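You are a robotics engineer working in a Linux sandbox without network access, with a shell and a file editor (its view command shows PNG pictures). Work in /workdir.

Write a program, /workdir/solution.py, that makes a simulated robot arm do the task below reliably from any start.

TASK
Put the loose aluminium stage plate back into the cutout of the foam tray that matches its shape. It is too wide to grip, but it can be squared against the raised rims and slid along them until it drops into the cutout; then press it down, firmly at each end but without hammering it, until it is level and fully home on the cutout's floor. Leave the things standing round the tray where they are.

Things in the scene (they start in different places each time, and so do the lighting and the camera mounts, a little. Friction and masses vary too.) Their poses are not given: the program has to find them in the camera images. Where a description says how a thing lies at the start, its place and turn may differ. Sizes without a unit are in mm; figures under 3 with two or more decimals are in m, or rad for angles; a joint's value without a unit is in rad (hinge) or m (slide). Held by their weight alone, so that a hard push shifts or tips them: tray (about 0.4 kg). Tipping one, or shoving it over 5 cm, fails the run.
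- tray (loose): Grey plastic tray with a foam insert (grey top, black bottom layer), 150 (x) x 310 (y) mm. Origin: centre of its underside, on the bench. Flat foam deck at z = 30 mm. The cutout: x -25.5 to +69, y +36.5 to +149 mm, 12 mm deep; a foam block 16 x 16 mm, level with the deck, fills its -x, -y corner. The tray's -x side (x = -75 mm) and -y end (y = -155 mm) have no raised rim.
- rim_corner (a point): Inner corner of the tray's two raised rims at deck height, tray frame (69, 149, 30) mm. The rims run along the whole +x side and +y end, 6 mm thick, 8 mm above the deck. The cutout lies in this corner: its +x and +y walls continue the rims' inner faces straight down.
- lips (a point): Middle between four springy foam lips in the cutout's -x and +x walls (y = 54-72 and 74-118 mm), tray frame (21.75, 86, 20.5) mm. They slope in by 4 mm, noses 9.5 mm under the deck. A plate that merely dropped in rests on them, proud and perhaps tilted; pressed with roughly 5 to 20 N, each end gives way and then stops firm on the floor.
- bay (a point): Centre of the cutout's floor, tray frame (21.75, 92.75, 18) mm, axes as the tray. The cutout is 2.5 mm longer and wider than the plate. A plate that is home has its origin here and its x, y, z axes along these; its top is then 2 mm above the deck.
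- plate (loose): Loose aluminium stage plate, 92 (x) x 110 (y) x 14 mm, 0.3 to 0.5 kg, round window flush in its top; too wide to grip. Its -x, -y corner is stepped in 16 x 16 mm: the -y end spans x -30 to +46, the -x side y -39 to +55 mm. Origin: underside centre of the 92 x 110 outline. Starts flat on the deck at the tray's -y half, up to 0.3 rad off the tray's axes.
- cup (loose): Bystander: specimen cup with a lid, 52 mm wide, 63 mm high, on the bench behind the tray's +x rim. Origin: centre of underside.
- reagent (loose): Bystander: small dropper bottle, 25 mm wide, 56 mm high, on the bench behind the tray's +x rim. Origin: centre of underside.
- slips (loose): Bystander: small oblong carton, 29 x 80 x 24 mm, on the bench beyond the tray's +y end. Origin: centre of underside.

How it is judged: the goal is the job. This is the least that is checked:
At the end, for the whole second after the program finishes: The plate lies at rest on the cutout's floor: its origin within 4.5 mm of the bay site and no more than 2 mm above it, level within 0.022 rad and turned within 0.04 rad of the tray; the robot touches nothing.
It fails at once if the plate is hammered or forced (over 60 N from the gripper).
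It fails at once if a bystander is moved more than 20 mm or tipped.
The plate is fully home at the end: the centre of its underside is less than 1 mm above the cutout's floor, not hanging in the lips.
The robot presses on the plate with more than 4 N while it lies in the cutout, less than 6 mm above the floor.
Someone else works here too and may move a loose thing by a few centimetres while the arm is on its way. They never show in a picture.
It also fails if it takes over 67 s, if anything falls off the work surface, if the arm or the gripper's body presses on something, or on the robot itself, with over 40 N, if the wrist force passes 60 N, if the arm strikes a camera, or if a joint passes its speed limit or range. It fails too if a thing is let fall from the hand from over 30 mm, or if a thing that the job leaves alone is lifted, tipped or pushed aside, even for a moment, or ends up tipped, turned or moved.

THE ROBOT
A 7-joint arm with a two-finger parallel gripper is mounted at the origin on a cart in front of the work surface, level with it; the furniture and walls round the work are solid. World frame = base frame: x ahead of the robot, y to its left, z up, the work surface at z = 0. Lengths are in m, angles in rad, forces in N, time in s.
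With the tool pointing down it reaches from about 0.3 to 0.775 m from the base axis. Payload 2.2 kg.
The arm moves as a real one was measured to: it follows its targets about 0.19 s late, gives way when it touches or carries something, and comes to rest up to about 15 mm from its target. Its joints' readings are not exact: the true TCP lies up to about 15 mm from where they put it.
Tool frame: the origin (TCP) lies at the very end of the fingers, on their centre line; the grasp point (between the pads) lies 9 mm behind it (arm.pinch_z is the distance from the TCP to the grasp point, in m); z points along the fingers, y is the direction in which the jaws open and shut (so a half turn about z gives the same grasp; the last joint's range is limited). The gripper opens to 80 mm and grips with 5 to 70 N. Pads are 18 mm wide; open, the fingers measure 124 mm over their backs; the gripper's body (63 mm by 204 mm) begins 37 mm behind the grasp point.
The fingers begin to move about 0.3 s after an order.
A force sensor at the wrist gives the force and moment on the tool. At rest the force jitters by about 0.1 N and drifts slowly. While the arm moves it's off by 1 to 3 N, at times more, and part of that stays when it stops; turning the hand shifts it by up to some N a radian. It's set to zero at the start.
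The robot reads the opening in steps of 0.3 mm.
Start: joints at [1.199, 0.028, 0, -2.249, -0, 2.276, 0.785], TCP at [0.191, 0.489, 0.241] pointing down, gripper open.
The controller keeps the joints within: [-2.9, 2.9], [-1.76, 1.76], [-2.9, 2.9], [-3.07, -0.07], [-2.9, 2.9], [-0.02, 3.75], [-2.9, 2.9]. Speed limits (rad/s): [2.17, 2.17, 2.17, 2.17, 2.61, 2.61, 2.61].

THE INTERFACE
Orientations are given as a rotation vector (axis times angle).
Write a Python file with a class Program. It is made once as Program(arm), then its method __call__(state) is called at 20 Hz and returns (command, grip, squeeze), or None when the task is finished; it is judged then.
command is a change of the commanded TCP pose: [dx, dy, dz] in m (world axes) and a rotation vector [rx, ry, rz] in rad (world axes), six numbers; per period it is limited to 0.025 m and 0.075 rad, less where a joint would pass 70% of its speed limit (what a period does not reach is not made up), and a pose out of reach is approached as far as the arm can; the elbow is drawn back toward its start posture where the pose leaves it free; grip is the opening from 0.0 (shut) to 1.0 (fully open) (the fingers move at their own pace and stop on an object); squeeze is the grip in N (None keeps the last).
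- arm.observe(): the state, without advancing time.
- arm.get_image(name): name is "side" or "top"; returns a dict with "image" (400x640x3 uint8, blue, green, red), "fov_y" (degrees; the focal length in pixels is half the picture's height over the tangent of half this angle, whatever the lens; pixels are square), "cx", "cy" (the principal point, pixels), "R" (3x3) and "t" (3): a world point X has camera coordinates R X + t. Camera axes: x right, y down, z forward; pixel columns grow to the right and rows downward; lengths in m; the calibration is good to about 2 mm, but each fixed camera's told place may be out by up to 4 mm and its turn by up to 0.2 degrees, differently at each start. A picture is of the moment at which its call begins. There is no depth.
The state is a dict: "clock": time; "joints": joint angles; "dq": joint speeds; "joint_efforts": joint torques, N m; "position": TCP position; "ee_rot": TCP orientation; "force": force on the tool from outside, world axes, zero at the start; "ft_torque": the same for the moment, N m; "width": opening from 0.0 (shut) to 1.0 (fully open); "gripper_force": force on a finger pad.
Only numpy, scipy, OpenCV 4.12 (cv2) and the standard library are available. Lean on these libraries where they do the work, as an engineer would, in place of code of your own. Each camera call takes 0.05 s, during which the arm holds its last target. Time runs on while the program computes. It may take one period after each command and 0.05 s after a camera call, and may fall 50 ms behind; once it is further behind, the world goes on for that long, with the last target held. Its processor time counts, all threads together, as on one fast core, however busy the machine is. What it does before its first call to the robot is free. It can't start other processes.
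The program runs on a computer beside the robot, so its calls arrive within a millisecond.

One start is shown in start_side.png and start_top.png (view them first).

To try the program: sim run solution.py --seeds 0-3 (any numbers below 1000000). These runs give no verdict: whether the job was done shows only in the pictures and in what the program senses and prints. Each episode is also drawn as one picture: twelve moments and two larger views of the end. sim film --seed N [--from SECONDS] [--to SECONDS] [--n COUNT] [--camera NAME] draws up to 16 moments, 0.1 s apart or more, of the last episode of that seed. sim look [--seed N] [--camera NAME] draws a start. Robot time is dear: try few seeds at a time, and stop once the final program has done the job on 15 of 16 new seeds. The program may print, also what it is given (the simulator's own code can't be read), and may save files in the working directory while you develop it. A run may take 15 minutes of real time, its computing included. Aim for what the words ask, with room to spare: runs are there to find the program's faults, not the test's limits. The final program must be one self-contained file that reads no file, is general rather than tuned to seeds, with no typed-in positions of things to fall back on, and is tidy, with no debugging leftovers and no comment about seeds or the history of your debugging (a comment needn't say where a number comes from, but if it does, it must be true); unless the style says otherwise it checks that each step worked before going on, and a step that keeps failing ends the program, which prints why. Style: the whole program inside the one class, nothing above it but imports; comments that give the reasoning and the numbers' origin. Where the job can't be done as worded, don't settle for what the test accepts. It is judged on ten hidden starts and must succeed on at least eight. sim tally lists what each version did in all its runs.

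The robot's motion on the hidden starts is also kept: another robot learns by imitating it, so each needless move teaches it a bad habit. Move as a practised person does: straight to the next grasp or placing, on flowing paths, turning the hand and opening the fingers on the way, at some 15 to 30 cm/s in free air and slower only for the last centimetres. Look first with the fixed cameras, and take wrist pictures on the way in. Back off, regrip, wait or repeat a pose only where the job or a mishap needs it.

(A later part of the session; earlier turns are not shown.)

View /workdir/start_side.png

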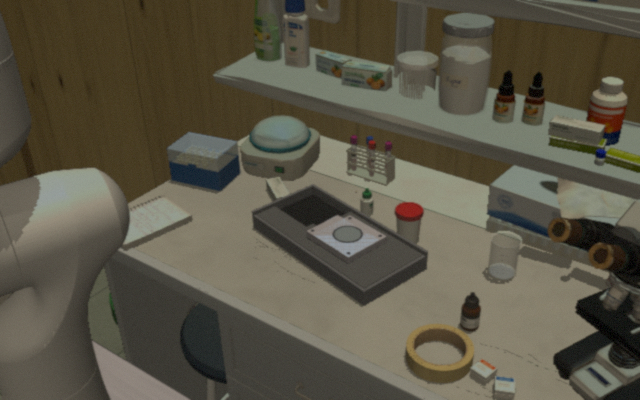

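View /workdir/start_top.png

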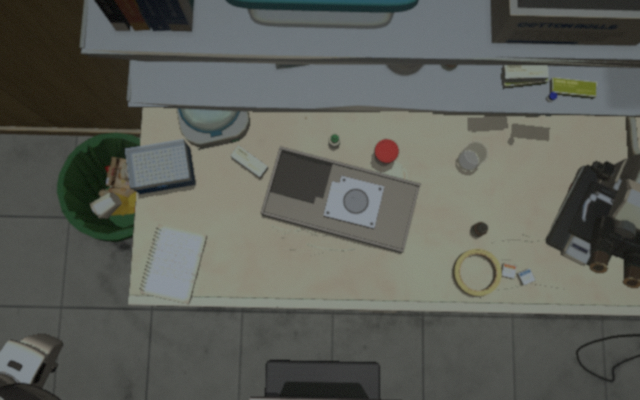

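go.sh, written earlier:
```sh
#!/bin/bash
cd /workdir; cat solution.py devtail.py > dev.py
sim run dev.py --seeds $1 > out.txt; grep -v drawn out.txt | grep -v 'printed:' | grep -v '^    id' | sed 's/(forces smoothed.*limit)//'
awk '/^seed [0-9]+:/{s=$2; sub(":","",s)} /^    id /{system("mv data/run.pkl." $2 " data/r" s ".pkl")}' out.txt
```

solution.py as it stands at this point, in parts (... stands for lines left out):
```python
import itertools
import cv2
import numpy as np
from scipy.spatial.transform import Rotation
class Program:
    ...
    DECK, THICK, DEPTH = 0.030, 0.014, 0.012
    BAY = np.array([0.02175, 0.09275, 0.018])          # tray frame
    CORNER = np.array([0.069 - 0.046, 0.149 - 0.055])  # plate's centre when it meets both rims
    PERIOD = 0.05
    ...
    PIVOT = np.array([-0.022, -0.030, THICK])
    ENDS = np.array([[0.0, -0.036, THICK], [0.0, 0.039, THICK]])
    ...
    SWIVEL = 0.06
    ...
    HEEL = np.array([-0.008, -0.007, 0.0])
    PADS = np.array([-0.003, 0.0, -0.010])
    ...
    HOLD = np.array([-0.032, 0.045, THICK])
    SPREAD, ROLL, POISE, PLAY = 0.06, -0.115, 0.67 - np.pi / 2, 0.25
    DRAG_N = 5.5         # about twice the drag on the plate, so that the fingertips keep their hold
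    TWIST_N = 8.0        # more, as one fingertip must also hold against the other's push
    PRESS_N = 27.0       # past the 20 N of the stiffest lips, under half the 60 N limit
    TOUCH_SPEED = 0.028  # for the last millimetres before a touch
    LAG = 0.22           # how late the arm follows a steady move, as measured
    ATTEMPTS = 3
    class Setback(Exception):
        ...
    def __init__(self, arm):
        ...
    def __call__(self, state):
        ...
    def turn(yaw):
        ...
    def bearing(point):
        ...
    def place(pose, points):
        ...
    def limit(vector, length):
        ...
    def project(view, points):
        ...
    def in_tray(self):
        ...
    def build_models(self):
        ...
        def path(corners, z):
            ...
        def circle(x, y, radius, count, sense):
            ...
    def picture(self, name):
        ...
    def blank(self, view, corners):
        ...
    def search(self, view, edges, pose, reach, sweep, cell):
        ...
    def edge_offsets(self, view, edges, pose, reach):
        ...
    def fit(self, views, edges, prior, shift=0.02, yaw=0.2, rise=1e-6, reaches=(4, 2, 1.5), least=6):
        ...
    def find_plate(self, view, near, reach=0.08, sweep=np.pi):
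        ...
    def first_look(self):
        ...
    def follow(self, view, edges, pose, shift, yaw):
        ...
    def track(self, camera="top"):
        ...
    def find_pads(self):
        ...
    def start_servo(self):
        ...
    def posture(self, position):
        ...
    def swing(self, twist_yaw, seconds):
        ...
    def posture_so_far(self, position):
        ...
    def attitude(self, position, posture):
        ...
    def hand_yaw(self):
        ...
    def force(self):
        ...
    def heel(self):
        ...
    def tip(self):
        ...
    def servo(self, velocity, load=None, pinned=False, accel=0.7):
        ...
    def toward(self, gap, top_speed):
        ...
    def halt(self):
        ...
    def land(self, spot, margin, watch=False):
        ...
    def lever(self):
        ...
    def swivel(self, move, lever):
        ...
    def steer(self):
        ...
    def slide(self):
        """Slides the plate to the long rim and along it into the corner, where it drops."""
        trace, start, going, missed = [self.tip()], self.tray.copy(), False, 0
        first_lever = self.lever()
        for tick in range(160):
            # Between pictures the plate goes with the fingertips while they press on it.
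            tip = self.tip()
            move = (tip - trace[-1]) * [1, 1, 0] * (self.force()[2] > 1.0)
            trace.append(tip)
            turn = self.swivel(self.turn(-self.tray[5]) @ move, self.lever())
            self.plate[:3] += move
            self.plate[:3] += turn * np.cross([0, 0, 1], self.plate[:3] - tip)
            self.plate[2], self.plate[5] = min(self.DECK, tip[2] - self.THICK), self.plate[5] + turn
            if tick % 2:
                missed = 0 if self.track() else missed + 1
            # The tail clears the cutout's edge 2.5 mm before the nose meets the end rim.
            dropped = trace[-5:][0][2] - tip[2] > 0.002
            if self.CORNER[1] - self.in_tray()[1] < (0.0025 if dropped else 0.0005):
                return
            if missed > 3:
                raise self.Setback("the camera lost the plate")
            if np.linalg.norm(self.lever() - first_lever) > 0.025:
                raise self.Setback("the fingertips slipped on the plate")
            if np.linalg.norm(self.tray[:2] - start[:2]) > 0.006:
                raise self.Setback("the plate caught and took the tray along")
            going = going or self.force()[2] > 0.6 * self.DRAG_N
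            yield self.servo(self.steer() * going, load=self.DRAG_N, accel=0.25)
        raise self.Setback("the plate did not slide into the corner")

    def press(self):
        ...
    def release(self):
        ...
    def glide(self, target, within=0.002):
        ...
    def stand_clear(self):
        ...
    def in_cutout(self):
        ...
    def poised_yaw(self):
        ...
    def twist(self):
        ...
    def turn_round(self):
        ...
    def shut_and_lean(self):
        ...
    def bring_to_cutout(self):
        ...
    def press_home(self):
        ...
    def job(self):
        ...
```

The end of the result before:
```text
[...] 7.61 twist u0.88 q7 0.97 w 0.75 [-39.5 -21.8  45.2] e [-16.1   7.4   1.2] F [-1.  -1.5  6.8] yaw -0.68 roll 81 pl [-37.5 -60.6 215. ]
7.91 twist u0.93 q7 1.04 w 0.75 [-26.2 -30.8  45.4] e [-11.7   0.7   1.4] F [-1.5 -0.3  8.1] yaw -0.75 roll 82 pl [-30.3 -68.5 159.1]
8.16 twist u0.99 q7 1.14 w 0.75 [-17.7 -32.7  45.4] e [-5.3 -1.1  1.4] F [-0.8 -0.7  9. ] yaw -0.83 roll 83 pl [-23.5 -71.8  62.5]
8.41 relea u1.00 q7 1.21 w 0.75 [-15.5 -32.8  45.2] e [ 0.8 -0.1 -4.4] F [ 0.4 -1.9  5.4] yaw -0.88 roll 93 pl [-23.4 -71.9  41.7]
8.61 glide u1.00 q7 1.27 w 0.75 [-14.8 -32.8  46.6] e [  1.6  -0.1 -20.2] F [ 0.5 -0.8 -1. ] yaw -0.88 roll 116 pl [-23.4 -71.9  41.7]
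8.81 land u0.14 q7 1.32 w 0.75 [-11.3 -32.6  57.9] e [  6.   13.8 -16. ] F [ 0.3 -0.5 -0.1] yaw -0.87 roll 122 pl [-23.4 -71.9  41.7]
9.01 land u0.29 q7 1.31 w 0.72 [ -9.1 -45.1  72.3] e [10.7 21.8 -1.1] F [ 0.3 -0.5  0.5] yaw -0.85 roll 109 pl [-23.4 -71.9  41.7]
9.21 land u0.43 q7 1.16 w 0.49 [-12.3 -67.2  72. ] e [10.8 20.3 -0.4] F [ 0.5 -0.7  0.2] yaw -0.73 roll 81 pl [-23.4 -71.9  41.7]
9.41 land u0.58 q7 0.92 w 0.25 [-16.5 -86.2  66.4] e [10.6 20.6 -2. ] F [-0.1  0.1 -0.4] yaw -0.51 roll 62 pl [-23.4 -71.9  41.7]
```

```bash
cd /workdir && ./go.sh 205,211,203,234 | cut -c1-300
```

```text
seed 205: ran (17.95 s, 0.15 s of it while the program computed)
  peaks : {'wrist_N': 27.07, 'joint_speed': 0.33}
    The plate is home.
    VERDICT [ -0.3   1.1  -1.2  24.2 -23.4  -3.1] 0.9 t 14.4 sidetray [-3.6  0.2  0.8]
    tray0 [ 560.6  -75.1 -152.4] plate shift [ 0.3 -0.1  2.4] moved [2.1 1.6 6.5] end [21.5 93.8 -3.1] tiperr [-1.3  6.8 -3.9] 1.62 maxtrim [1.9 3.4 1.1] depth [13.5 13.6] final [0.] q4 -2.49
seed 211: ran (17.12 s, 0.12 s of it while the program computed)
  peaks : {'wrist_N': 27.4, 'joint_speed': 0.34}
    search at 3.23 plate
    The plate is home.
    VERDICT [ 0.2  0.5 -0.5 13.1  2.1  0.6] 0.95 t 13.7 sidetray [-0.6  0.1 -1.1]
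    tray0 [543.2 -69.6  72.3] plate shift [-0.1 -0.  -0.2] moved [  3.3   2.5 -10.7] end [21.9 93.3  0.6] tiperr [-1.6  6.9 -3.9] 2.29 maxtrim [2.5 3.9 0.8] depth [13.7 14. ] final [0.] q4 -2.49
seed 203: ran (17.03 s, 0.13 s of it while the program computed)
  peaks : {'wrist_N': 28.58, 'joint_speed': 0.39}
    The plate is home.
    VERDICT [  0.7  -0.3  -0.1  12.6 -21.1   4.8] 0.9 t 13.6 sidetray [-0.3 -0.5  4.4]
    tray0 [504.  -73.7 -49.8] plate shift [ 0.4  0.1 -1.1] moved [ 2.2  2.1 -0.5] end [22.5 92.5  4.8] tiperr [-3.  12.1 -3.5] 2.14 maxtrim [1.3 2.  0.9] depth [13.5 13.7] final [0.] q4 -2.58
seed 234: ran (17.33 s, 0.13 s of it while the program computed)
  peaks : {'wrist_N': 28.31, 'joint_speed': 0.39}
    The plate is home.
    VERDICT [  0.7  -0.2  -1.5   1.8 -18.3  -0.7] 0.9 t 13.9 sidetray [-0.3  0.8  3.3]
    tray0 [ 515.7  -82.4 -104.5] plate shift [0.3 0.  1. ] moved [1.9 1.8 3.2] end [22.5 92.5 -0.7] tiperr [-2.6  2.2 -3.5] 0.97 maxtrim [1.6 2.6 1. ] depth [13.5 13.6] final [0.] q4 -2.56
4 run
```

```bash
cd /workdir && python3 show.py 203 2 4.4 7.6 | cut -c1-150;  python3 show.py 211 2 4.4 7.6 | cut -c1-150; python3 show.py 205 200 17 18
```

View /workdir/z.png

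```text
4.43 slide tcp [-21.5 -83.1  50.9] 241 e [-3.6 -5.5  0.1] F [-2.  -0.2  6.3] pl [-15.  -41.2  30.    0.   -0.    9.4] tr [ 1.4 -0.3 13.5]
4.58 slide tcp [-18.8 -82.   51. ] 245 e [ -6.1 -10.8   0.2] F [-1.8 -1.   4.5] pl [-12.7 -40.1  30.    0.   -0.   23.9] tr [ 1.4 -0.3 13. ]
4.73 slide tcp [-13.4 -77.3  51. ] 251 e [ -5.8 -12.5   0.2] F [-1.4 -1.4  5.6] pl [ -7.8 -35.4  30.    0.   -0.   36.7] tr [ 1.6 -0.3 14.5]
4.88 slide tcp [ -7.8 -70.3  51.1] 258 e [ -5.4 -11.9   0.2] F [-1.2 -1.9  5.1] pl [ -1.9 -28.5  30.    0.   -0.   30.9] tr [ 1.6 -0.4 14.1]
5.03 slide tcp [ -3.3 -63.4  51.1] 264 e [ -6.5 -11.2   0.3] F [-0.9 -1.5  5. ] pl [  2.9 -22.2  30.    0.   -0.   11. ] tr [ 1.8 -0.2 15. ]
5.18 slide tcp [  1.  -57.5  51.1] 268 e [ -7.4 -10.3   0.2] F [-1.6 -1.8  5.5] pl [  7.6 -16.5  30.    0.   -0.   -3.5] tr [ 1.8 -0.2 14.8]
5.33 slide tcp [  5.8 -51.8  51. ] 268 e [-5.7 -7.   0.2] F [-1.4 -1.1  5.1] pl [ 12.5 -11.   30.    0.   -0.  -11.5] tr [ 1.9 -0.2 15.2]
5.48 slide tcp [ 10.2 -47.6  50.9] 265 e [-3.2 -6.1  0.1] F [-0.8 -0.6  5.5] pl [ 17.   -6.7  30.    0.   -0.  -14.9] tr [ 2.  -0.1 15.1]
5.63 slide tcp [ 12.4 -45.   50.9] 264 e [ -2.  -11.4   0.1] F [-0.9 -1.3  5.3] pl [ 19.4  -4.2  30.    0.   -0.  -19.7] tr [ 1.9 -0.1 14.5]
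5.78 slide tcp [ 13.2 -40.7  50.9] 265 e [ -1.7 -16.9   0.1] F [-1.3 -2.1  5.8] pl [ 20.8  -0.4  30.    0.    0.  -41. ] tr [ 1.8 -0.1 13.3]
5.93 slide tcp [ 14.5 -32.5  50.9] 268 e [ -0.5 -19.2   0. ] F [-0.9 -2.2  5.7] pl [ 22.    8.   30.    0.    0.  -17.7] tr [ 1.5 -0.1 11.2]
6.08 slide tcp [ 15.6 -22.5  50.6] 271 e [  0.6 -19.7  -0.2] F [-2.7 -2.6  8.4] pl [22.8 18.2 29.8  0.   0.  -2. ] tr [ 1.1 -0.1  8.7]
6.23 slide tcp [ 16.7 -13.9  50.6] 274 e [  1.6 -21.6  -0.2] F [-3.4 -2.9  8.2] pl [23.7 25.9 29.8  0.   0.  13.5] tr [1.2 0.9 3.4]
6.38 slide tcp [17.2 -4.  50.6] 276 e [  1.8 -22.2  -0.2] F [-2.3 -2.9  7.6] pl [23.6 34.6 29.8  0.   0.  11.6] tr [1.8 1.9 1. ]
6.53 slide tcp [17.2  7.9 50.6] 279 e [  1.5 -20.9  -0.2] F [-2.  -2.5  6.4] pl [23.4 45.9 29.8  0.   0.   8.4] tr [ 2.   2.4 -0.2]
6.68 slide tcp [17.3 19.5 50.6] 282 e [  1.2 -19.3  -0.2] F [-2.7 -2.4  7.7] pl [23.3 57.3 29.9  0.   0.   6.1] tr [ 2.1  2.4 -1. ]
6.83 slide tcp [17.1 29.7 51.1] 284 e [  0.8 -16.4   0.2] F [-1.  -1.2  4. ] pl [22.8 67.3 30.   0.   0.   7.5] tr [ 2.2  2.4 -1. ]
6.98 slide tcp [16.6 39.9 50.5] 286 e [ -0.1 -10.5  -0.3] F [-0.7 -0.2  2.1] pl [21.3 77.2 29.8  0.   0.  26.2] tr [ 2.2  2.4 -0.8]
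7.13 slide tcp [15.8 46.4 49.8] 286 e [-1.1 -6.9 -1. ] F [-0.  -0.6  3.3] pl [20.6 83.3 29.1  0.   0.  19. ] tr [ 2.2  2.3 -0.9]
7.28 slide tcp [15.7 48.1 49.5] 287 e [-1.4 -7.9 -1.3] F [-0.4 -1.4  4. ] pl [20.7 84.7 28.9  0.   0.  12.4] tr [ 2.2  2.4 -0.9]
7.43 slide tcp [15.6 48.9 49.4] 287 e [-1.5 -9.8 -1.4] F [-0.6 -1.7  4. ] pl [20.8 85.3 28.7  0.   0.   9.6] tr [ 2.2  2.4 -1.2]
7.58 slide tcp [15.4 52.4 49. ] 287 e [-1.7 -9.  -1.9] F [-0.6 -1.5  4.6] pl [20.8 88.6 28.3  0.   0.   7. ] tr [ 2.2  2.4 -1.2]
4.53 slide tcp [-23.8 -78.9  51.3] 262 e [-2.9 -5.8 -0.1] F [-2.1  0.1  6.5] pl [-12.5 -40.4  29.9   0.   -0.   63.4] tr [ 0.   0.  -0.3]
4.67 slide tcp [-21.3 -77.6  51.5] 265 e [ -5.  -11.3   0.1] F [-1.5 -1.2  5.1] pl [-10.4 -39.1  30.    0.   -0.   76.8] tr [ 0.1  0.  -0.1]
4.83 slide tcp [-16.7 -72.3  51.4] 270 e [ -5.  -12.9   0. ] F [-0.8 -1.   5.6] pl [ -5.9 -34.   29.9   0.   -0.   77.9] tr [0.1 0.1 0. ]
4.97 slide tcp [-11.9 -64.7  51.4] 276 e [ -5.  -11.9   0. ] F [-0.7 -1.2  5.5] pl [ -0.6 -27.1  29.9   0.   -0.   58.7] tr [ 0.1  0.  -0.4]
5.12 slide tcp [ -7.9 -57.8  51.4] 281 e [ -6.3 -11.4   0. ] F [-1.1 -0.6  5. ] pl [  4.  -20.9  29.9   0.   -0.   32. ] tr [ 0.1  0.  -0.4]
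5.28 slide tcp [ -3.8 -52.2  51.4] 286 e [ -6.9 -10.8   0. ] F [-1.2 -1.   5.3] pl [  8.6 -15.6  29.9   0.   -0.   15.8] tr [ 0.1  0.1 -0.2]
5.42 slide tcp [  1.1 -46.6  51.4] 288 e [-4.7 -8.   0. ] F [-1.3 -1.1  5.4] pl [ 13.7 -10.1  29.9   0.   -0.    5.8] tr [ 0.   0.1 -0.2]
5.58 slide tcp [  5.3 -41.4  51.3] 287 e [-2.2 -8.3 -0.1] F [-0.6 -0.4  5.7] pl [18.3 -5.3 29.9  0.  -0.  -5.9] tr [ 0.   0.  -0.4]
5.72 slide tcp [  6.9 -37.3  51.2] 287 e [ -1.5 -13.   -0.2] F [-0.6 -2.   5.9] pl [ 20.4  -1.8  29.8   0.   -0.  -27.1] tr [-0.   0.  -0.2]
5.88 slide tcp [  8.2 -32.2  51.2] 288 e [ -0.9 -18.2  -0.2] F [-1.  -1.9  6.4] pl [ 21.4   3.2  29.7   0.   -0.  -28.6] tr [ 0.   0.  -0.3]
6.03 slide tcp [ 10.2 -23.4  51. ] 290 e [  0.7 -19.9  -0.4] F [-3.1 -2.3  8.7] pl [22.8 12.5 29.6  0.  -0.  -2. ] tr [ 0.   0.  -0.5]
6.17 slide tcp [ 12.  -14.1  51. ] 292 e [  2.  -21.1  -0.4] F [-2.8 -2.5  8.4] pl [23.5 21.2 29.6  0.  -0.   9.7] tr [0.9 0.7 1.5]
6.33 slide tcp [12.5 -3.6 51. ] 292 e [  1.7 -21.1  -0.4] F [-1.6 -1.5  7.2] pl [23.1 30.1 29.6  0.  -0.   1.5] tr [2.  2.  1.8]
6.47 slide tcp [12.6  7.9 50.9] 293 e [  1.1 -20.   -0.5] F [-1.2 -1.2  6.1] pl [22.8 41.1 29.6  0.  -0.  -4.3] tr [2.4 2.4 1.5]
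6.62 slide tcp [12.7 18.6 50.8] 294 e [  0.7 -19.9  -0.6] F [-0.7 -0.9  6.9] pl [22.7 51.5 29.5  0.  -0.  -6.7] tr [2.5 2.5 1.1]
6.78 slide tcp [12.7 28.2 51. ] 296 e [  0.5 -19.9  -0.4] F [-1.3 -0.8  6.7] pl [22.8 61.  29.7  0.  -0.  -4.3] tr [2.5 2.5 0.8]
6.92 slide tcp [12.6 38.5 51.1] 297 e [  0.1 -15.   -0.3] F [-0.4 -1.2  4.3] pl [22.2 71.1 29.8  0.  -0.   6.6] tr [2.4 2.5 0.8]
7.08 slide tcp [12.5 48.3 50.3] 298 e [-0.3 -8.5 -1.1] F [-0.2 -0.2  4.4] pl [21.2 80.8 29.1  0.  -0.  23.6] tr [2.5 2.5 1.1]
7.22 slide tcp [12.4 52.9 49.9] 298 e [-0.7 -6.5 -1.5] F [-0.4 -0.1  4.1] pl [21.1 85.3 28.7  0.  -0.  22.5] tr [2.5 2.4 0.8]
7.38 slide tcp [12.3 53.7 49.8] 299 e [-0.9 -8.5 -1.6] F [-0.1 -0.9  4.5] pl [21.  86.  28.6  0.  -0.  18.6] tr [2.6 2.5 1. ]
7.53 slide tcp [12.2 55.8 49.6] 299 e [-1.1 -9.  -1.8] F [-0.3 -1.   4.2] pl [21.  88.1 28.5  0.  -0.  15.1] tr [2.5 2.5 0.1]
Traceback (most recent call last):
  File "/workdir/show.py", line 25, in <module>
    cv2.imwrite('z.png',np.vstack(rows))
                        ~~~~~~~~~^^^^^^
ValueError: need at least one array to concatenate
```

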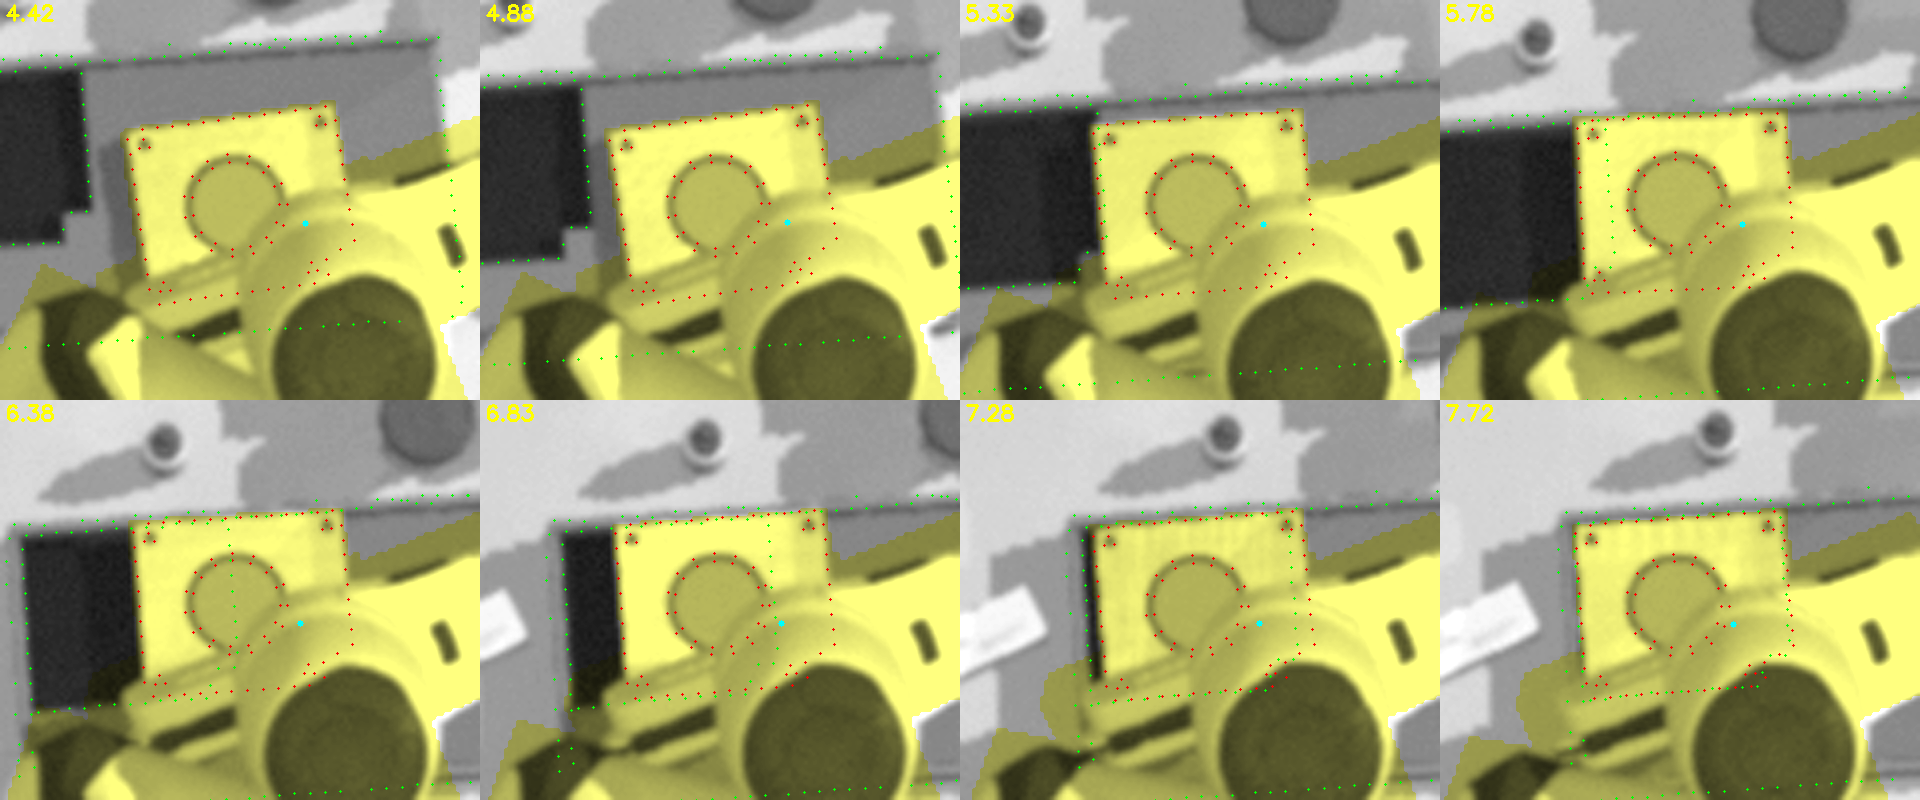

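```bash
cd /workdir && python3 - <<'E'
import pickle,numpy as np,cv2
from solution import Program
p=Program(None); rows=[]
for sd in (205,203,234,228):
    log,pics=pickle.load(open(f'data/r{sd}.pkl','rb')); l=log[-1]; T=[]
    home=np.r_[p.place(l['tray'],p.BAY),l['tray'][3:]]
    v=pics[-1]; o=p.project(v,p.place(home,[0,0,.014])).astype(int)-[55,35]; z=8
    im=cv2.resize(v['grey'][o[1]:o[1]+70,o[0]:o[0]+110],None,fx=z,fy=z,interpolation=cv2.INTER_CUBIC)
    im=cv2.cvtColor(cv2.normalize(im,None,0,255,cv2.NORM_MINMAX),cv2.COLOR_GRAY2BGR)
    for u in p.project(v,p.place(home,p.plate_edges[::2,:3])): cv2.circle(im,tuple(((u-o+.5)*z).astype(int)),1,(0,0,255),-1)
    rows.append(im)
cv2.imwrite('z.png',np.vstack([np.hstack(rows[:2]),np.hstack(rows[2:])]))
E
```

View /workdir/z.png

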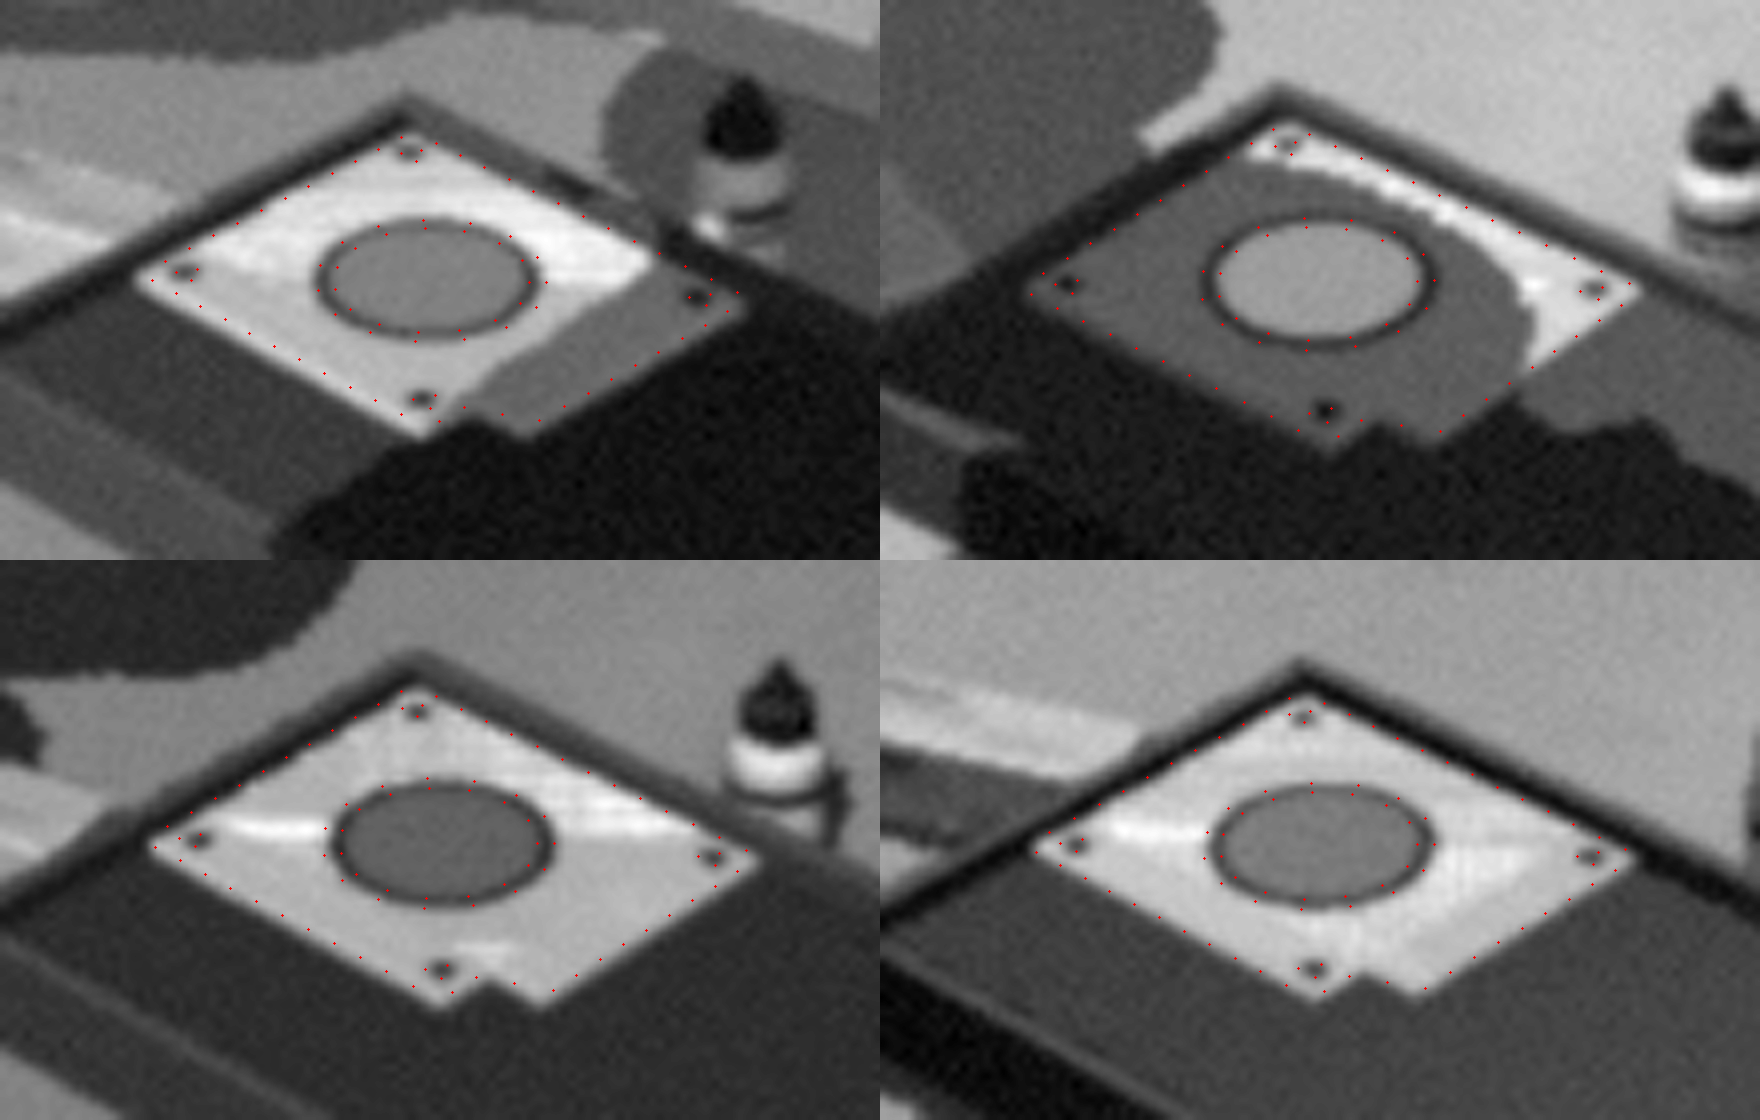

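```bash
cd /workdir && sed -i 's/start\[:2\]) > 0.006/start[:2]) > 0.008/' solution.py && sed -n 1,100p solution.py
```

```bash
cd /workdir && sed -n '230,$p' solution.py; awk 'length>104{print FNR": "length}' solution.py
```

```text
import itertools

import cv2
import numpy as np
from scipy.spatial.transform import Rotation


class Program:
    """Slides the stage plate along the tray's rim into its cutout and presses it home.

    The shut fingertips rest lightly on the plate's top: rubber holds on aluminium much
    better than the plate does on the deck, so the plate goes with them and swivels about
    them like a caster. The tray itself slips at about 4 N and the slide takes about 2 N,
    too little margin to feel for the rims, so the top camera guides it. Touch gives heights.
    A plate that lies the wrong way round is first twisted round with the fingers spread.

    Poses are (x, y, z, roll, pitch, yaw) in the world as the top camera sees it. The steps
    are generators that yield one command per period.
    """

    # Sizes from the task's description.
    DECK, THICK, DEPTH = 0.030, 0.014, 0.012
    BAY = np.array([0.02175, 0.09275, 0.018])          # tray frame
    CORNER = np.array([0.069 - 0.046, 0.149 - 0.055])  # plate's centre when it meets both rims
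    PERIOD = 0.05

    # Spots on the plate's top, all off the window. Pushed at PIVOT, behind its centre and on
    # the side away from the rim, the plate keeps its nose lightly against the rim.
    PIVOT = np.array([-0.022, -0.030, THICK])
    ENDS = np.array([[0.0, -0.036, THICK], [0.0, 0.039, THICK]])
    # A move m of the fingertips, l from the plate's centre, turns it by (m x l) / SWIVEL^2;
    # the length was fitted to tracked slides.
    SWIVEL = 0.06

    # Tool frame: the tips' corner that touches when the hand leans back, and the middle of
    # the black spot that the shut pads make in the side camera's pictures.
    HEEL = np.array([-0.008, -0.007, 0.0])
    PADS = np.array([-0.003, 0.0, -0.010])

    # Twisting: two stiff fingertips never bear evenly on the top, so the hand is rolled. One
    # finger holds the top at HOLD; the other hangs 7 mm lower and pushes the plate's +y end.
    # At the yaw POISE from the plate's it comes down 20 mm clear of that end, as the TCP's
    # error is not yet known; the hand then turns by about PLAY before the finger bears.
    HOLD = np.array([-0.032, 0.045, THICK])
    SPREAD, ROLL, POISE, PLAY = 0.06, -0.115, 0.67 - np.pi / 2, 0.25

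    DRAG_N = 5.5         # about twice the drag on the plate, so that the fingertips keep their hold
    TWIST_N = 8.0        # more, as one fingertip must also hold against the other's push
    PRESS_N = 27.0       # past the 20 N of the stiffest lips, under half the 60 N limit
    TOUCH_SPEED = 0.028  # for the last millimetres before a touch
    LAG = 0.22           # how late the arm follows a steady move, as measured
    ATTEMPTS = 3

    class Setback(Exception):
        """A step did not work; the text says why."""

    def __init__(self, arm):
        self.arm = arm
        self.side_link = np.eye(4)    # top camera's world -> side camera's world
        self.tip_error = np.zeros(3)  # true TCP less the one the joints report
        self.pad_votes, self.sight = 0.0, np.array([0, 0, 1.0])
        self.twisted = self.touched = False
        self.grip, self.twist_yaw = 0.0, None
        self.build_models()
        self.steps = self.job()

    def __call__(self, state):
        self.state = state
        command = next(self.steps, None)
        return None if command is None else (command, self.grip, 20.0)

    # ---------------------------------------------------------------- geometry

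    @staticmethod
    def turn(yaw):
        return Rotation.from_euler("z", yaw).as_matrix()

    @staticmethod
    def bearing(point):
        return np.arctan2(point[1], point[0])

    @staticmethod
    def place(pose, points):
        return Rotation.from_euler("xyz", pose[3:]).apply(points) + pose[:3]

    @staticmethod
    def limit(vector, length):
        return vector * min(1.0, length / max(np.linalg.norm(vector), 1e-12))

    @staticmethod
    def project(view, points):
        h = points @ view["P"][:, :3].T + view["P"][:, 3]
        return h[..., :2] / h[..., 2:]

    def in_tray(self):
        """The plate's pose in the tray's frame."""
        pose = self.plate - self.tray
        pose[:3] = self.turn(-self.tray[5]) @ pose[:3]
        pose[5] = (pose[5] + 1.6) % (2 * np.pi) - 1.6  # so that a half turn always counts as +pi
        return pose
```

```text
                change = np.linalg.solve(information + J.T @ (J * weight[:, None]),
                                         J.T @ (weight * offset) + information @ (prior - pose))
            pose += change
        agree = (strength > 0.1) & (np.abs(offset - J @ change) < 0.8)
        # The worse edge direction counts: the long edges fit however far a thing is off lengthwise.
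        across = np.tile(np.abs(edges[:, 3]) > np.abs(edges[:, 4]), len(views))
        return pose, min(agree[part].sum() / max(seen[part].sum(), least) for part in (across, ~across))

    def find_plate(self, view, near, reach=0.08, sweep=np.pi):
        """The plate's pose round a place, by default whichever way it is turned."""
        rough = self.search(view, self.plate_edges, near, reach, sweep, 0.003)
        pose, score = self.fit([view], self.plate_edges, rough)
        if score < 0.55:
            raise self.Setback(f"the {view['name']} camera does not show the plate")
        return pose

    def first_look(self):
        """Finds tray and plate anywhere round the middle of the top view, and ties the side
        camera to the top one by the plate: their told poses disagree by up to a centimetre."""
        top, side = self.picture("top"), self.picture("side")
        ray = np.linalg.solve(top["P"][:, :3], [*np.array(top["grey"].shape[::-1]) / 2, 1])
        middle = np.r_[top["eye"] - ray * top["eye"][2] / ray[2], 0, 0, 0]
        tray = self.search(top, self.tray_edges, middle, 0.22, 0.7, 0.005)
        tray, _ = self.fit([top], self.cutout_edges, tray, reaches=(6, 3, 1.5))
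        self.plate = self.find_plate(top, np.r_[self.place(tray, [0, -0.05, self.DECK]), tray[3:]])
        side_plate = self.find_plate(side, self.plate, 0.025, 0.0)
        self.side_link[:3, :3] = self.turn(side_plate[5] - self.plate[5])
        self.side_link[:3, 3] = side_plate[:3] - self.side_link[:3, :3] @ self.plate[:3]
        side["P"] = side["P"] @ self.side_link
        # The deck's long edge in the side view gives the tray's turn better than the cutout does.
        tray[5] = self.fit([side], self.deck_edges, tray, 0.002, 0.01, reaches=(3, 2, 1.5))[0][5]
        tray, score = self.fit([top], self.cutout_edges, tray, yaw=0.001, reaches=(2, 1.5, 1.5))
        if score < 0.4:
            raise self.Setback("the top camera does not show the tray")
        self.tray = tray
        # For following the tray, keep the edges that show in this light, where they show.
        offset, J, strength, _ = self.edge_offsets(top, self.tray_edges, tray, 1.5)
        slope = J[:, :3] * [1, 1, 0] @ self.turn(tray[5])
        self.tray_edges[:, :3] += slope * (offset / (slope ** 2).sum(1))[:, None]
        self.tray_edges = self.tray_edges[strength > 0.3]

    def follow(self, view, edges, pose, shift, yaw):
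        """Updates a pose, searching round it if the thing has been moved; also says if it was seen."""
        near, score = self.fit([view], edges, pose, shift, yaw)
        if score < 0.5:
            # A jump needs more evidence than a stay: a few points fit almost anywhere.
            rough = self.search(view, edges, pose, 0.07, 0.35, 0.003)
            far, far_score = self.fit([view], edges, rough, least=20)
            if far_score > max(0.65, score + 0.3):
                return far, True
        return (near, True) if score > 0.35 else (pose, False)

    def track(self, camera="top"):
        """Updates the plate, and from the top camera the tray; returns whether it saw the plate."""
        view = self.picture(camera)
        self.plate, seen = self.follow(view, self.plate_edges, self.plate, 0.003, 0.05)
        if camera == "top":
            box = list(itertools.product((-.047, .047), (-.056, .056), (0, self.THICK)))
            self.blank(view, self.place(self.plate, box))
            self.tray, _ = self.follow(view, self.tray_edges, self.tray, 0.0007, 0.004)
        return seen

    def find_pads(self):
        """Measures the TCP's error across the side camera's line of sight. The shut pads show
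        as a black spot, some 9 pixels wide, that is darker than all four of its sides."""
        view = self.picture("side")
        told = self.state["position"] + Rotation.from_rotvec(self.state["ee_rot"]).apply(self.PADS)
        expected = self.project(view, told)
        reach, gap = 14, 7  # pixels: 25 mm of error in arm and camera; from the spot to its sides
        patch = cv2.getRectSubPix(view["grey"], (2 * (reach + gap) + 1,) * 2, tuple(expected))
        core, rim = (np.log(cv2.blur(patch, (n, n)) + 5) for n in (7, 3))
        sides = np.min([np.roll(rim, k, axis) for k in (-gap, gap) for axis in (0, 1)], axis=0)
        # Over several pictures the pads keep their place in the patch; the background does not.
        self.pad_votes = self.pad_votes + np.clip(sides - core, -0.1, 1)[gap:-gap, gap:-gap]
        _, contrast, _, at = cv2.minMaxLoc(self.pad_votes)
        if contrast > 0.5:
            ray = np.linalg.solve(view["P"][:, :3], [*(expected + at - reach), 1])
            self.sight = ray / np.linalg.norm(ray)
            self.tip_error = view["eye"] + self.sight * (self.sight @ (told - view["eye"])) - told

    # ------------------------------------------------------------------ motion

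    def start_servo(self):
        self.state = self.arm.observe()
        self.clock = self.state["clock"] - self.PERIOD
        self.goal, self.sent = self.state["position"].copy(), self.state["position"].copy()
        self.trail = np.tile(self.goal, (3, 1))
        self.sent_rot = Rotation.from_rotvec(self.state["ee_rot"])
        self.speed, self.lead, self.zero = np.zeros((3, 3))
        self.trim, self.free_trim = np.zeros(6), np.zeros(6)
        # Leaning back takes the wrist out of the top camera's view of the plate. Near the base
        # less is needed, and more would fold the elbow to the end of its range.
        spots = self.place(self.tray, np.array([self.in_tray()[:3], self.BAY]) + self.PIVOT)
        reach = np.linalg.norm(spots[:, :2], axis=1).min()
        self.lean = np.clip(2.4 * (reach - 0.35), 0.08, 0.34)
        self.swung_from = np.array([0, self.hand_yaw() - self.bearing(self.goal), 0])  # upright
        self.turned = 0.0
        self.swing(None, 2.0)

    def posture(self, position):
        """The hand's lean, its heading from the arm's plane and its roll.

        Unless it is twisting, it leans straight toward the base: a sideways lean would roll the
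        forearm over the plate and is close to a singular posture. A yaw of 0.4 rad shows the
        pads' flank to the side camera and swings the gripper's body off the plate's nose.
        """
        if self.twist_yaw is not None:
            return np.array([0, self.twist_yaw - self.bearing(position), self.ROLL])
        return np.array([self.lean, max(0.4 - self.bearing(position), 0.15), 0])

    def swing(self, twist_yaw, seconds):
        """Starts a smooth change to the twisting posture at a yaw or, with None, to the leaning
        one. It takes longer than asked if it would pass the limit of 0.075 rad a command."""
        self.swung_from = self.posture_so_far(self.goal)
        self.twist_yaw, self.turned = twist_yaw, 0.0
        angle = np.linalg.norm(self.posture(self.goal) - self.swung_from)
        self.swing_time = max(seconds, 1.5 * angle / 0.072 * self.PERIOD)

    def posture_so_far(self, position):
        share = self.turned ** 2 * (3 - 2 * self.turned)
        return self.swung_from + share * (self.posture(position) - self.swung_from)

    def attitude(self, position, posture):
        lean, heading, roll = posture
        return Rotation.from_euler("z", self.bearing(position)) * Rotation.from_euler(
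            "YZX", [-lean, heading, np.pi + roll])

    def hand_yaw(self):
        """Counted from -2.4 rad on, where the last joint's range ends."""
        yaw = self.bearing(Rotation.from_rotvec(self.state["ee_rot"]).apply([1, 0, 0]))
        return (yaw + 2.4) % (2 * np.pi) - 2.4

    def force(self):
        return self.state["force"] - self.zero

    def heel(self):
        """The point of the fingertips that touches the plate's top, in the tool frame."""
        return self.HEEL if self.twist_yaw is None else np.array([0, self.SPREAD / 2, 0])

    def tip(self):
        """Where that point truly is."""
        hand = Rotation.from_rotvec(self.state["ee_rot"])
        return self.state["position"] + hand.apply(self.heel()) + self.tip_error

    def servo(self, velocity, load=None, pinned=False, accel=0.7):
        """One period's command: moves the goal at a velocity and trims the arm's target.

        Joint friction leaves the arm millimetres off, so a PI loop holds it to where a merely
        late arm would be. With a load it holds that downward force instead of a height, and
        if pinned also no force sideways.
        """
        self.state = state = self.arm.observe()
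        dt, self.clock = min(state["clock"] - self.clock, 0.12), state["clock"]
        ahead = self.goal
        for stage in self.trail:
            stage += (ahead - stage) * dt / (dt + self.LAG / 3)
            ahead = stage
        self.speed = self.speed + self.limit(velocity - self.speed, accel * dt)
        self.goal = self.goal + self.speed * dt
        self.turned = min(self.turned + self.PERIOD / self.swing_time, 1.0)
        wanted = self.attitude(self.trail[-1], self.posture(self.trail[-1]))
        askew = (wanted * Rotation.from_rotvec(state["ee_rot"]).inv()).as_rotvec()
        miss = self.trail[-1] - state["position"]
        error = np.r_[np.clip(miss, -0.006, 0.006), np.clip(askew, -0.05, 0.05) * (self.turned == 1)]
        if load is None:
            rate = 2.0 * np.clip(1.5 - np.linalg.norm(self.goal - self.trail[-1]) / 0.008, 0, 1)
            # A miss too large for friction is motion that the controller left out.
            self.trim[:3] += 2.5 * dt * (miss - self.limit(miss, 0.014))
        else:
            rate = np.array([4.0, 4.0, 4.0, 3.0, 3.0, 3.0] if pinned else [1.8, 1.8, 4.0, 3.0, 3.0, 3.0])
            axes = slice(0, 3) if pinned else slice(2, 3)
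            error[axes] = 0.0012 * np.clip(self.force() - [0, 0, load], -5, 5)[axes]
        self.trim += rate * dt * error
        offset = self.trim + np.repeat([0.5, 0.2], 3) * error
        # A lead along the motion overcomes the joints' friction and, under load, the plate's drag.
        if load is None:
            self.lead = np.clip(self.lead + 1.5 * self.speed * dt, -0.003, 0.003)
        else:
            self.lead = self.limit(0.3 * self.speed, 0.006)
        offset[:3] += self.lead
        # Steps stay inside the controller's limits, so that sent remains its true target.
        step = self.limit(self.goal + offset[:3] - self.sent, 0.020)
        aim = Rotation.from_rotvec(offset[3:]) * self.attitude(self.goal, self.posture_so_far(self.goal))
        twist = self.limit((aim * self.sent_rot.inv()).as_rotvec(), 0.074)
        swept = self.bearing(self.sent + step) - self.bearing(self.sent)
        twist[2] = np.clip(twist[2], swept - 0.076, swept + 0.076)  # the last joint turns the difference
        self.sent = self.sent + step
        self.sent_rot = Rotation.from_rotvec(twist) * self.sent_rot
        return np.r_[step, twist]

    def toward(self, gap, top_speed):
        """The velocity that closes a gap, braking at 0.4 m/s^2."""
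        return self.limit(6.0 * gap, min(top_speed, np.sqrt(2 * 0.4 * np.linalg.norm(gap))))

    def halt(self):
        """Makes the present place the goal, without a jump in the arm's target."""
        self.trim[:3] = self.sent - self.state["position"]
        self.goal = self.state["position"].copy()
        self.trail[:] = self.goal
        self.speed, self.lead = np.zeros((2, 3))

    # ------------------------------------------------------------------- steps

    def land(self, spot, margin, watch=False):
        """Flies to a spot on the plate and touches down, slowly from margin above it.
        With watch it keeps looking, since plate or tray may be moved meanwhile."""
        unseen, cameras = 0, itertools.cycle(["side", "top"])
        ceiling = max(self.tip()[2] - self.place(self.plate, spot)[2], 2 * margin)
        for tick in range(160):
            target = self.place(self.plate, spot)
            target -= self.tip_error + self.attitude(target, self.posture(target)).apply(self.heel())
            # An arc round the base, as the chord would fold the elbow too far.
            (r0, a0), (r1, a1) = ((np.hypot(*p[:2]), self.bearing(p)) for p in (self.goal, target))
            gap = self.turn(a0) @ [r1 - r0, r0 * (a1 - a0), 0]
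            far = np.linalg.norm(gap)
            height = self.goal[2] + self.PERIOD * self.speed[2] - target[2]  # by the next command
            if watch and far < 0.25 and self.turned > 0.6 and tick % 2:
                camera = next(cameras)
                if self.twist_yaw is not None:  # the upright hand comes to hide the plate from above
                    unseen = 0 if self.track(camera) else unseen + (camera == "side")
                    self.twist_yaw = self.poised_yaw()
                elif camera == "side" and far > 0.005 and not (self.touched or self.twisted):
                    self.find_pads()
                else:
                    unseen = 0 if self.track() else unseen + 1
                if unseen > 5:
                    raise self.Setback("the camera lost the plate")
            # The glide path bends over into the vertical; on the way in it is a gentle slope.
            slope, bend = 0.22 * watch, margin * np.exp(-far / 0.02)
            path = min(2 * margin - bend + slope * far, ceiling)
            sink = 5 * (height - path) + (slope + bend / 0.02) * np.linalg.norm(self.speed[:2])
            above = self.state["position"][2] - target[2] - margin
            aside = np.linalg.norm((target - self.state["position"])[:2])
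            on_course = aside < 0.012 + 1.5 * max(above, 0)  # a funnel that narrows toward the plate
            shaped = self.turned > 0.7 and abs(self.state["width"] - self.grip) < 0.3
            if far < 0.01 and on_course and shaped and not unseen:
                sink = self.TOUCH_SPEED + 3 * max(height - margin, 0)
            # No faster than to arrive as the hand has turned.
            pace = min(0.27, (far + 0.01) / max((0.7 - self.turned) * self.swing_time, 0.01))
            yield self.servo(self.toward(gap, pace) - [0, 0, np.clip(sink, -0.12, 0.12)])
            if above > 0:
                self.zero += 0.3 * self.force() * (far < 0.04)  # the sensor's offset changes on the way
            elif self.force()[2] > 2.5 and far < 0.01:
                self.free_trim = self.trim.copy()
                self.halt()
                return
            if height < -margin - 0.016:  # lower than the arm's error can explain
                break
        raise self.Setback("the fingers did not find the plate's top")

    def lever(self):
        """From the fingertips to the plate's centre, in the tray's axes."""
        return self.turn(-self.tray[5]) @ (self.plate[:3] - self.tip()) * [1, 1, 0]

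    def swivel(self, move, lever):
        """The plate's turn for a move of the fingertips (tray's axes), as far as the rim allows."""
        x, y, _, _, _, yaw = self.in_tray()
        if y > 0.06:
            return 0.0  # its nose has dipped between the cutout's walls
        nose_gap = self.CORNER[0] - x + 0.055 * yaw - move[0]
        return max(np.cross(move, lever)[2] / self.SWIVEL ** 2, -nose_gap / (0.055 + lever[1]))

    def steer(self):
        """The fingertips' velocity: a diagonal that brings the plate to the rim square, as a
        skewed corner would jam there, then straight along the rim."""
        axes, lever = self.turn(self.tray[5]), self.lever()
        x, y, _, _, _, yaw = self.in_tray()
        square = self.turn(-yaw) @ lever
        across = self.CORNER[0] - 0.0004 - x + lever[0] - square[0]
        # The part of the way that the arm has yet to follow counts as done.
        lag = axes.T @ (self.goal - self.state["position"])
        dx, skew, y = across - lag[0], yaw + self.swivel(lag, lever), y + lag[1]
        # The travel along the tray that, together with dx, swivels the skew away. It must end
        # before the plate tips, some 20 mm further on; the rim turns a trailing corner easily.
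        mean = (lever + square) / 2
        dy = min((dx * mean[1] + skew * self.SWIVEL ** 2) / max(mean[0], 0.005), max(0.025 - y, 0.02))
        vx, vy = self.limit(3.0 * np.array([dx, dy]), 0.055)
        vy += (0.07 - vy) * np.clip((0.008 - (across + dx) / 2) / 0.006, 0, 1)
        return axes @ [vx, min(vy, max(0.018, 3.0 * (self.CORNER[1] - y))), 0]

    def slide(self):
        """Slides the plate to the long rim and along it into the corner, where it drops."""
        trace, start, going, missed = [self.tip()], self.tray.copy(), False, 0
        first_lever = self.lever()
        for tick in range(160):
            # Between pictures the plate goes with the fingertips while they press on it.
            tip = self.tip()
            move = (tip - trace[-1]) * [1, 1, 0] * (self.force()[2] > 1.0)
            trace.append(tip)
            turn = self.swivel(self.turn(-self.tray[5]) @ move, self.lever())
            self.plate[:3] += move
            self.plate[:3] += turn * np.cross([0, 0, 1], self.plate[:3] - tip)
            self.plate[2], self.plate[5] = min(self.DECK, tip[2] - self.THICK), self.plate[5] + turn
            if tick % 2:
                missed = 0 if self.track() else missed + 1
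            # The tail clears the cutout's edge 2.5 mm before the nose meets the end rim.
            dropped = trace[-5:][0][2] - tip[2] > 0.002
            if self.CORNER[1] - self.in_tray()[1] < (0.0025 if dropped else 0.0005):
                return
            if missed > 3:
                raise self.Setback("the camera lost the plate")
            if np.linalg.norm(self.lever() - first_lever) > 0.025:
                raise self.Setback("the fingertips slipped on the plate")
            if np.linalg.norm(self.tray[:2] - start[:2]) > 0.008:
                raise self.Setback("the plate caught and took the tray along")
            going = going or self.force()[2] > 0.6 * self.DRAG_N
            yield self.servo(self.steer() * going, load=self.DRAG_N, accel=0.25)
        raise self.Setback("the plate did not slide into the corner")

    def press(self):
        """Builds up the force in about a second and holds it until the plate stands firm.
        Returns how far the plate's top has come down from its height on the deck."""
        # The arm gives down and outward under load; metres a newton, measured by pressing.
        give = self.turn(self.bearing(self.goal)) @ [0.0008, 0, 0.0014]
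        load, heights = self.DRAG_N, []
        for _ in range(60):
            rise = min(1.4, self.PRESS_N - load)
            load += rise
            self.trim[:3] -= give * rise
            yield self.servo(np.zeros(3), load=load, pinned=True)
            heights = heights + [self.tip()[2]] if self.force()[2] > self.PRESS_N - 3 else []
            if len(heights) >= 5 and np.ptp(heights[-5:]) < 0.0003:
                return self.DECK + self.THICK - heights[-1]
        raise self.Setback("the plate did not stop firm under the press")

    def release(self):
        """Takes the load off the way it was put on, so that nothing is dragged, and starts upward."""
        self.halt()
        loaded = self.trim.copy()
        periods = max(2, round(self.force()[2] / 3.5))
        for k in range(1, periods + 15):
            self.trim = loaded + (self.free_trim - loaded) * min(k / periods, 1)
            yield self.servo(np.array([0, 0, 0.05 * (k >= periods - 1)]))
            if k >= periods and self.force()[2] < 1.5:
                return

    def glide(self, target, within=0.002):
        while np.linalg.norm(target - self.goal) > within:
            yield self.servo(self.toward(target - self.goal, 0.25))

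    def stand_clear(self):
        """After a setback: lets go, swings back the way it came and looks afresh."""
        if self.force()[2] > 1.5:
            yield from self.release()
        yield from self.glide(np.r_[self.goal[:2], 0.12], within=0.04)
        self.shut_and_lean()
        yield from self.glide(np.r_[(self.turn(0.5) @ self.goal)[:2], 0.16])
        for _ in range(3):
            yield self.servo(np.zeros(3))
            self.track()

    def in_cutout(self):
        x, y, _, _, _, yaw = self.in_tray()
        return y > self.BAY[1] - 0.001 and abs(x - self.BAY[0]) < 0.002 and abs(yaw) < 0.03

    def poised_yaw(self):
        return self.tray[5] + self.in_tray()[5] + self.POISE

    def twist(self):
        """Turns the plate clockwise to the tray's axes, finishing by the side camera."""
        # The corners sweep a circle of 72 mm, so the centre is drawn 90 mm from the rim.
        clear = self.place(self.tray, [-0.021, min(self.in_tray()[1], -0.055), self.DECK])
        centre, tip, yaw = self.plate[:3].copy(), self.tip(), self.hand_yaw() - self.PLAY
        self.swing(yaw - self.in_tray()[5], 1.0)
        seen = False
        for tick in range(140):
            # The plate goes with the hand, which hides it for the first three quarters.
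            spin = min(self.hand_yaw() - yaw, 0)
            self.plate[:2] = (self.tip() + self.turn(spin) @ (self.plate[:3] - tip))[:2]
            self.plate[5] += spin
            tip, yaw = self.tip(), yaw + spin
            if self.turned > 0.75 and tick % 3 == 0:
                seen = self.track("side")
            if self.turned < 0.92:
                self.twist_yaw = yaw - self.in_tray()[5]
            elif self.turned == 1 and yaw - self.twist_yaw < 0.08:
                if seen and abs(self.in_tray()[5]) < 0.3:
                    return
                break
            # The hand circles the plate's centre. Its goal is ahead by the arm's lag, and by
            # 0.4 of that again for the lag of the loop below.
            centre += self.limit(clear - centre, 0.04 * self.PERIOD)
            ahead = self.posture_so_far(self.goal)[1] + self.bearing(self.goal) - self.hand_yaw()
            radius = self.turn(1.4 * ahead) @ (self.state["position"] - self.plate[:3])
            yield self.servo(10 * (centre + radius - self.goal) * [1, 1, 0], load=self.TWIST_N)
        raise self.Setback("the plate did not turn with the fingers")

    def turn_round(self):
        self.grip = self.SPREAD / 0.08
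        self.swing(self.poised_yaw(), 2.6)
        yield from self.land(self.HOLD, 0.014, watch=True)
        before, start = self.plate.copy(), self.tip()
        yield from self.twist()
        if not self.touched:
            # The plate has turned about the true fingertip, which shows the TCP's error.
            spin = self.turn(self.plate[5] - before[5])
            shift = self.plate[:3] - self.tip() - spin @ (before[:3] - start)
            self.tip_error = self.tip_error + np.r_[
                np.linalg.solve((np.eye(3) - spin)[:2, :2], shift[:2]), self.DECK + self.THICK - start[2]]
            self.twisted = True
        yield from self.release()
        yield from self.glide(self.goal + [0, 0, 0.025], within=0.012)  # the low finger must clear the top
        self.shut_and_lean()

    def shut_and_lean(self):
        self.grip = 0.0
        self.swing(None, 1.2)

    def bring_to_cutout(self):
        if self.in_tray()[5] > 0.6:
            yield from self.turn_round()
        # A plate with its nose toward the rim is turned back best from further behind, one with
        # its nose away from it from further to the side.
        skew = np.clip(self.in_tray()[5], -0.3, 0.3)
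        yield from self.land(self.PIVOT + skew * np.array([-0.015, 0.022, 0]), 0.014, watch=True)
        if not self.touched:
            # The first touch gives the rest of the TCP's error, along the side camera's line of sight.
            miss = self.DECK + self.THICK - self.tip()[2]
            self.tip_error = self.tip_error + self.sight * miss / self.sight[2]
            self.touched = True
        yield from self.slide()
        yield from self.release()

    def press_home(self):
        """Presses each end down to the floor, then lifts the hand and looks at the result."""
        home = np.r_[self.place(self.tray, self.BAY), self.tray[3:]]
        self.plate = home + [0, 0, self.DEPTH / 2, 0, 0, 0]  # on the lips, about half way down
        for end in self.ENDS:
            yield from self.land(end, 0.006)
            depth = yield from self.press()
            # Fingertips and arm give about 1 mm under the press; an end caught above the
            # lips' noses is at least 2.5 mm short.
            if depth < self.DEPTH - 0.0003:
                raise self.Setback("an end of the plate stopped short of the floor")
            yield from self.release()
        yield from self.glide(self.goal + [0, 0, 0.05])
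        # The cutout holds the plate in place, so the side view alone shows height and tilt. In
        # the arm's shadow that is coarser than touch, but it would show a plate that sprang back.
        view = self.picture("side")
        tray, _ = self.fit([view], self.open_edges, self.tray, 0.001, 0.005)
        home = np.r_[self.place(tray, self.BAY), tray[3:]]
        pose, score = self.fit([view], self.plate_edges, home, 0.001, 0.01, rise=0.003)
        if score < 0.35 or pose[2] - home[2] > 0.003 or np.abs(pose[3:5]).max() > 0.05:
            raise self.Setback("the side camera does not show the plate level on the floor")

    def job(self):
        try:
            self.first_look()
        except self.Setback as setback:
            print("Stopped:", setback)
            return
        self.start_servo()
        for attempt in range(self.ATTEMPTS):
            try:
                if attempt:
                    self.plate = self.find_plate(self.picture("top"), self.plate)
                if not self.in_cutout():
                    yield from self.bring_to_cutout()
                yield from self.press_home()
                print("The plate is home.")
                return
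            except self.Setback as setback:
                print("Setback:", setback)
            yield from self.stand_clear()
        print("Stopped: the plate is still not home after", self.ATTEMPTS, "attempts")
399: 105
412: 105
415: 105
628: 106
631: 107
```

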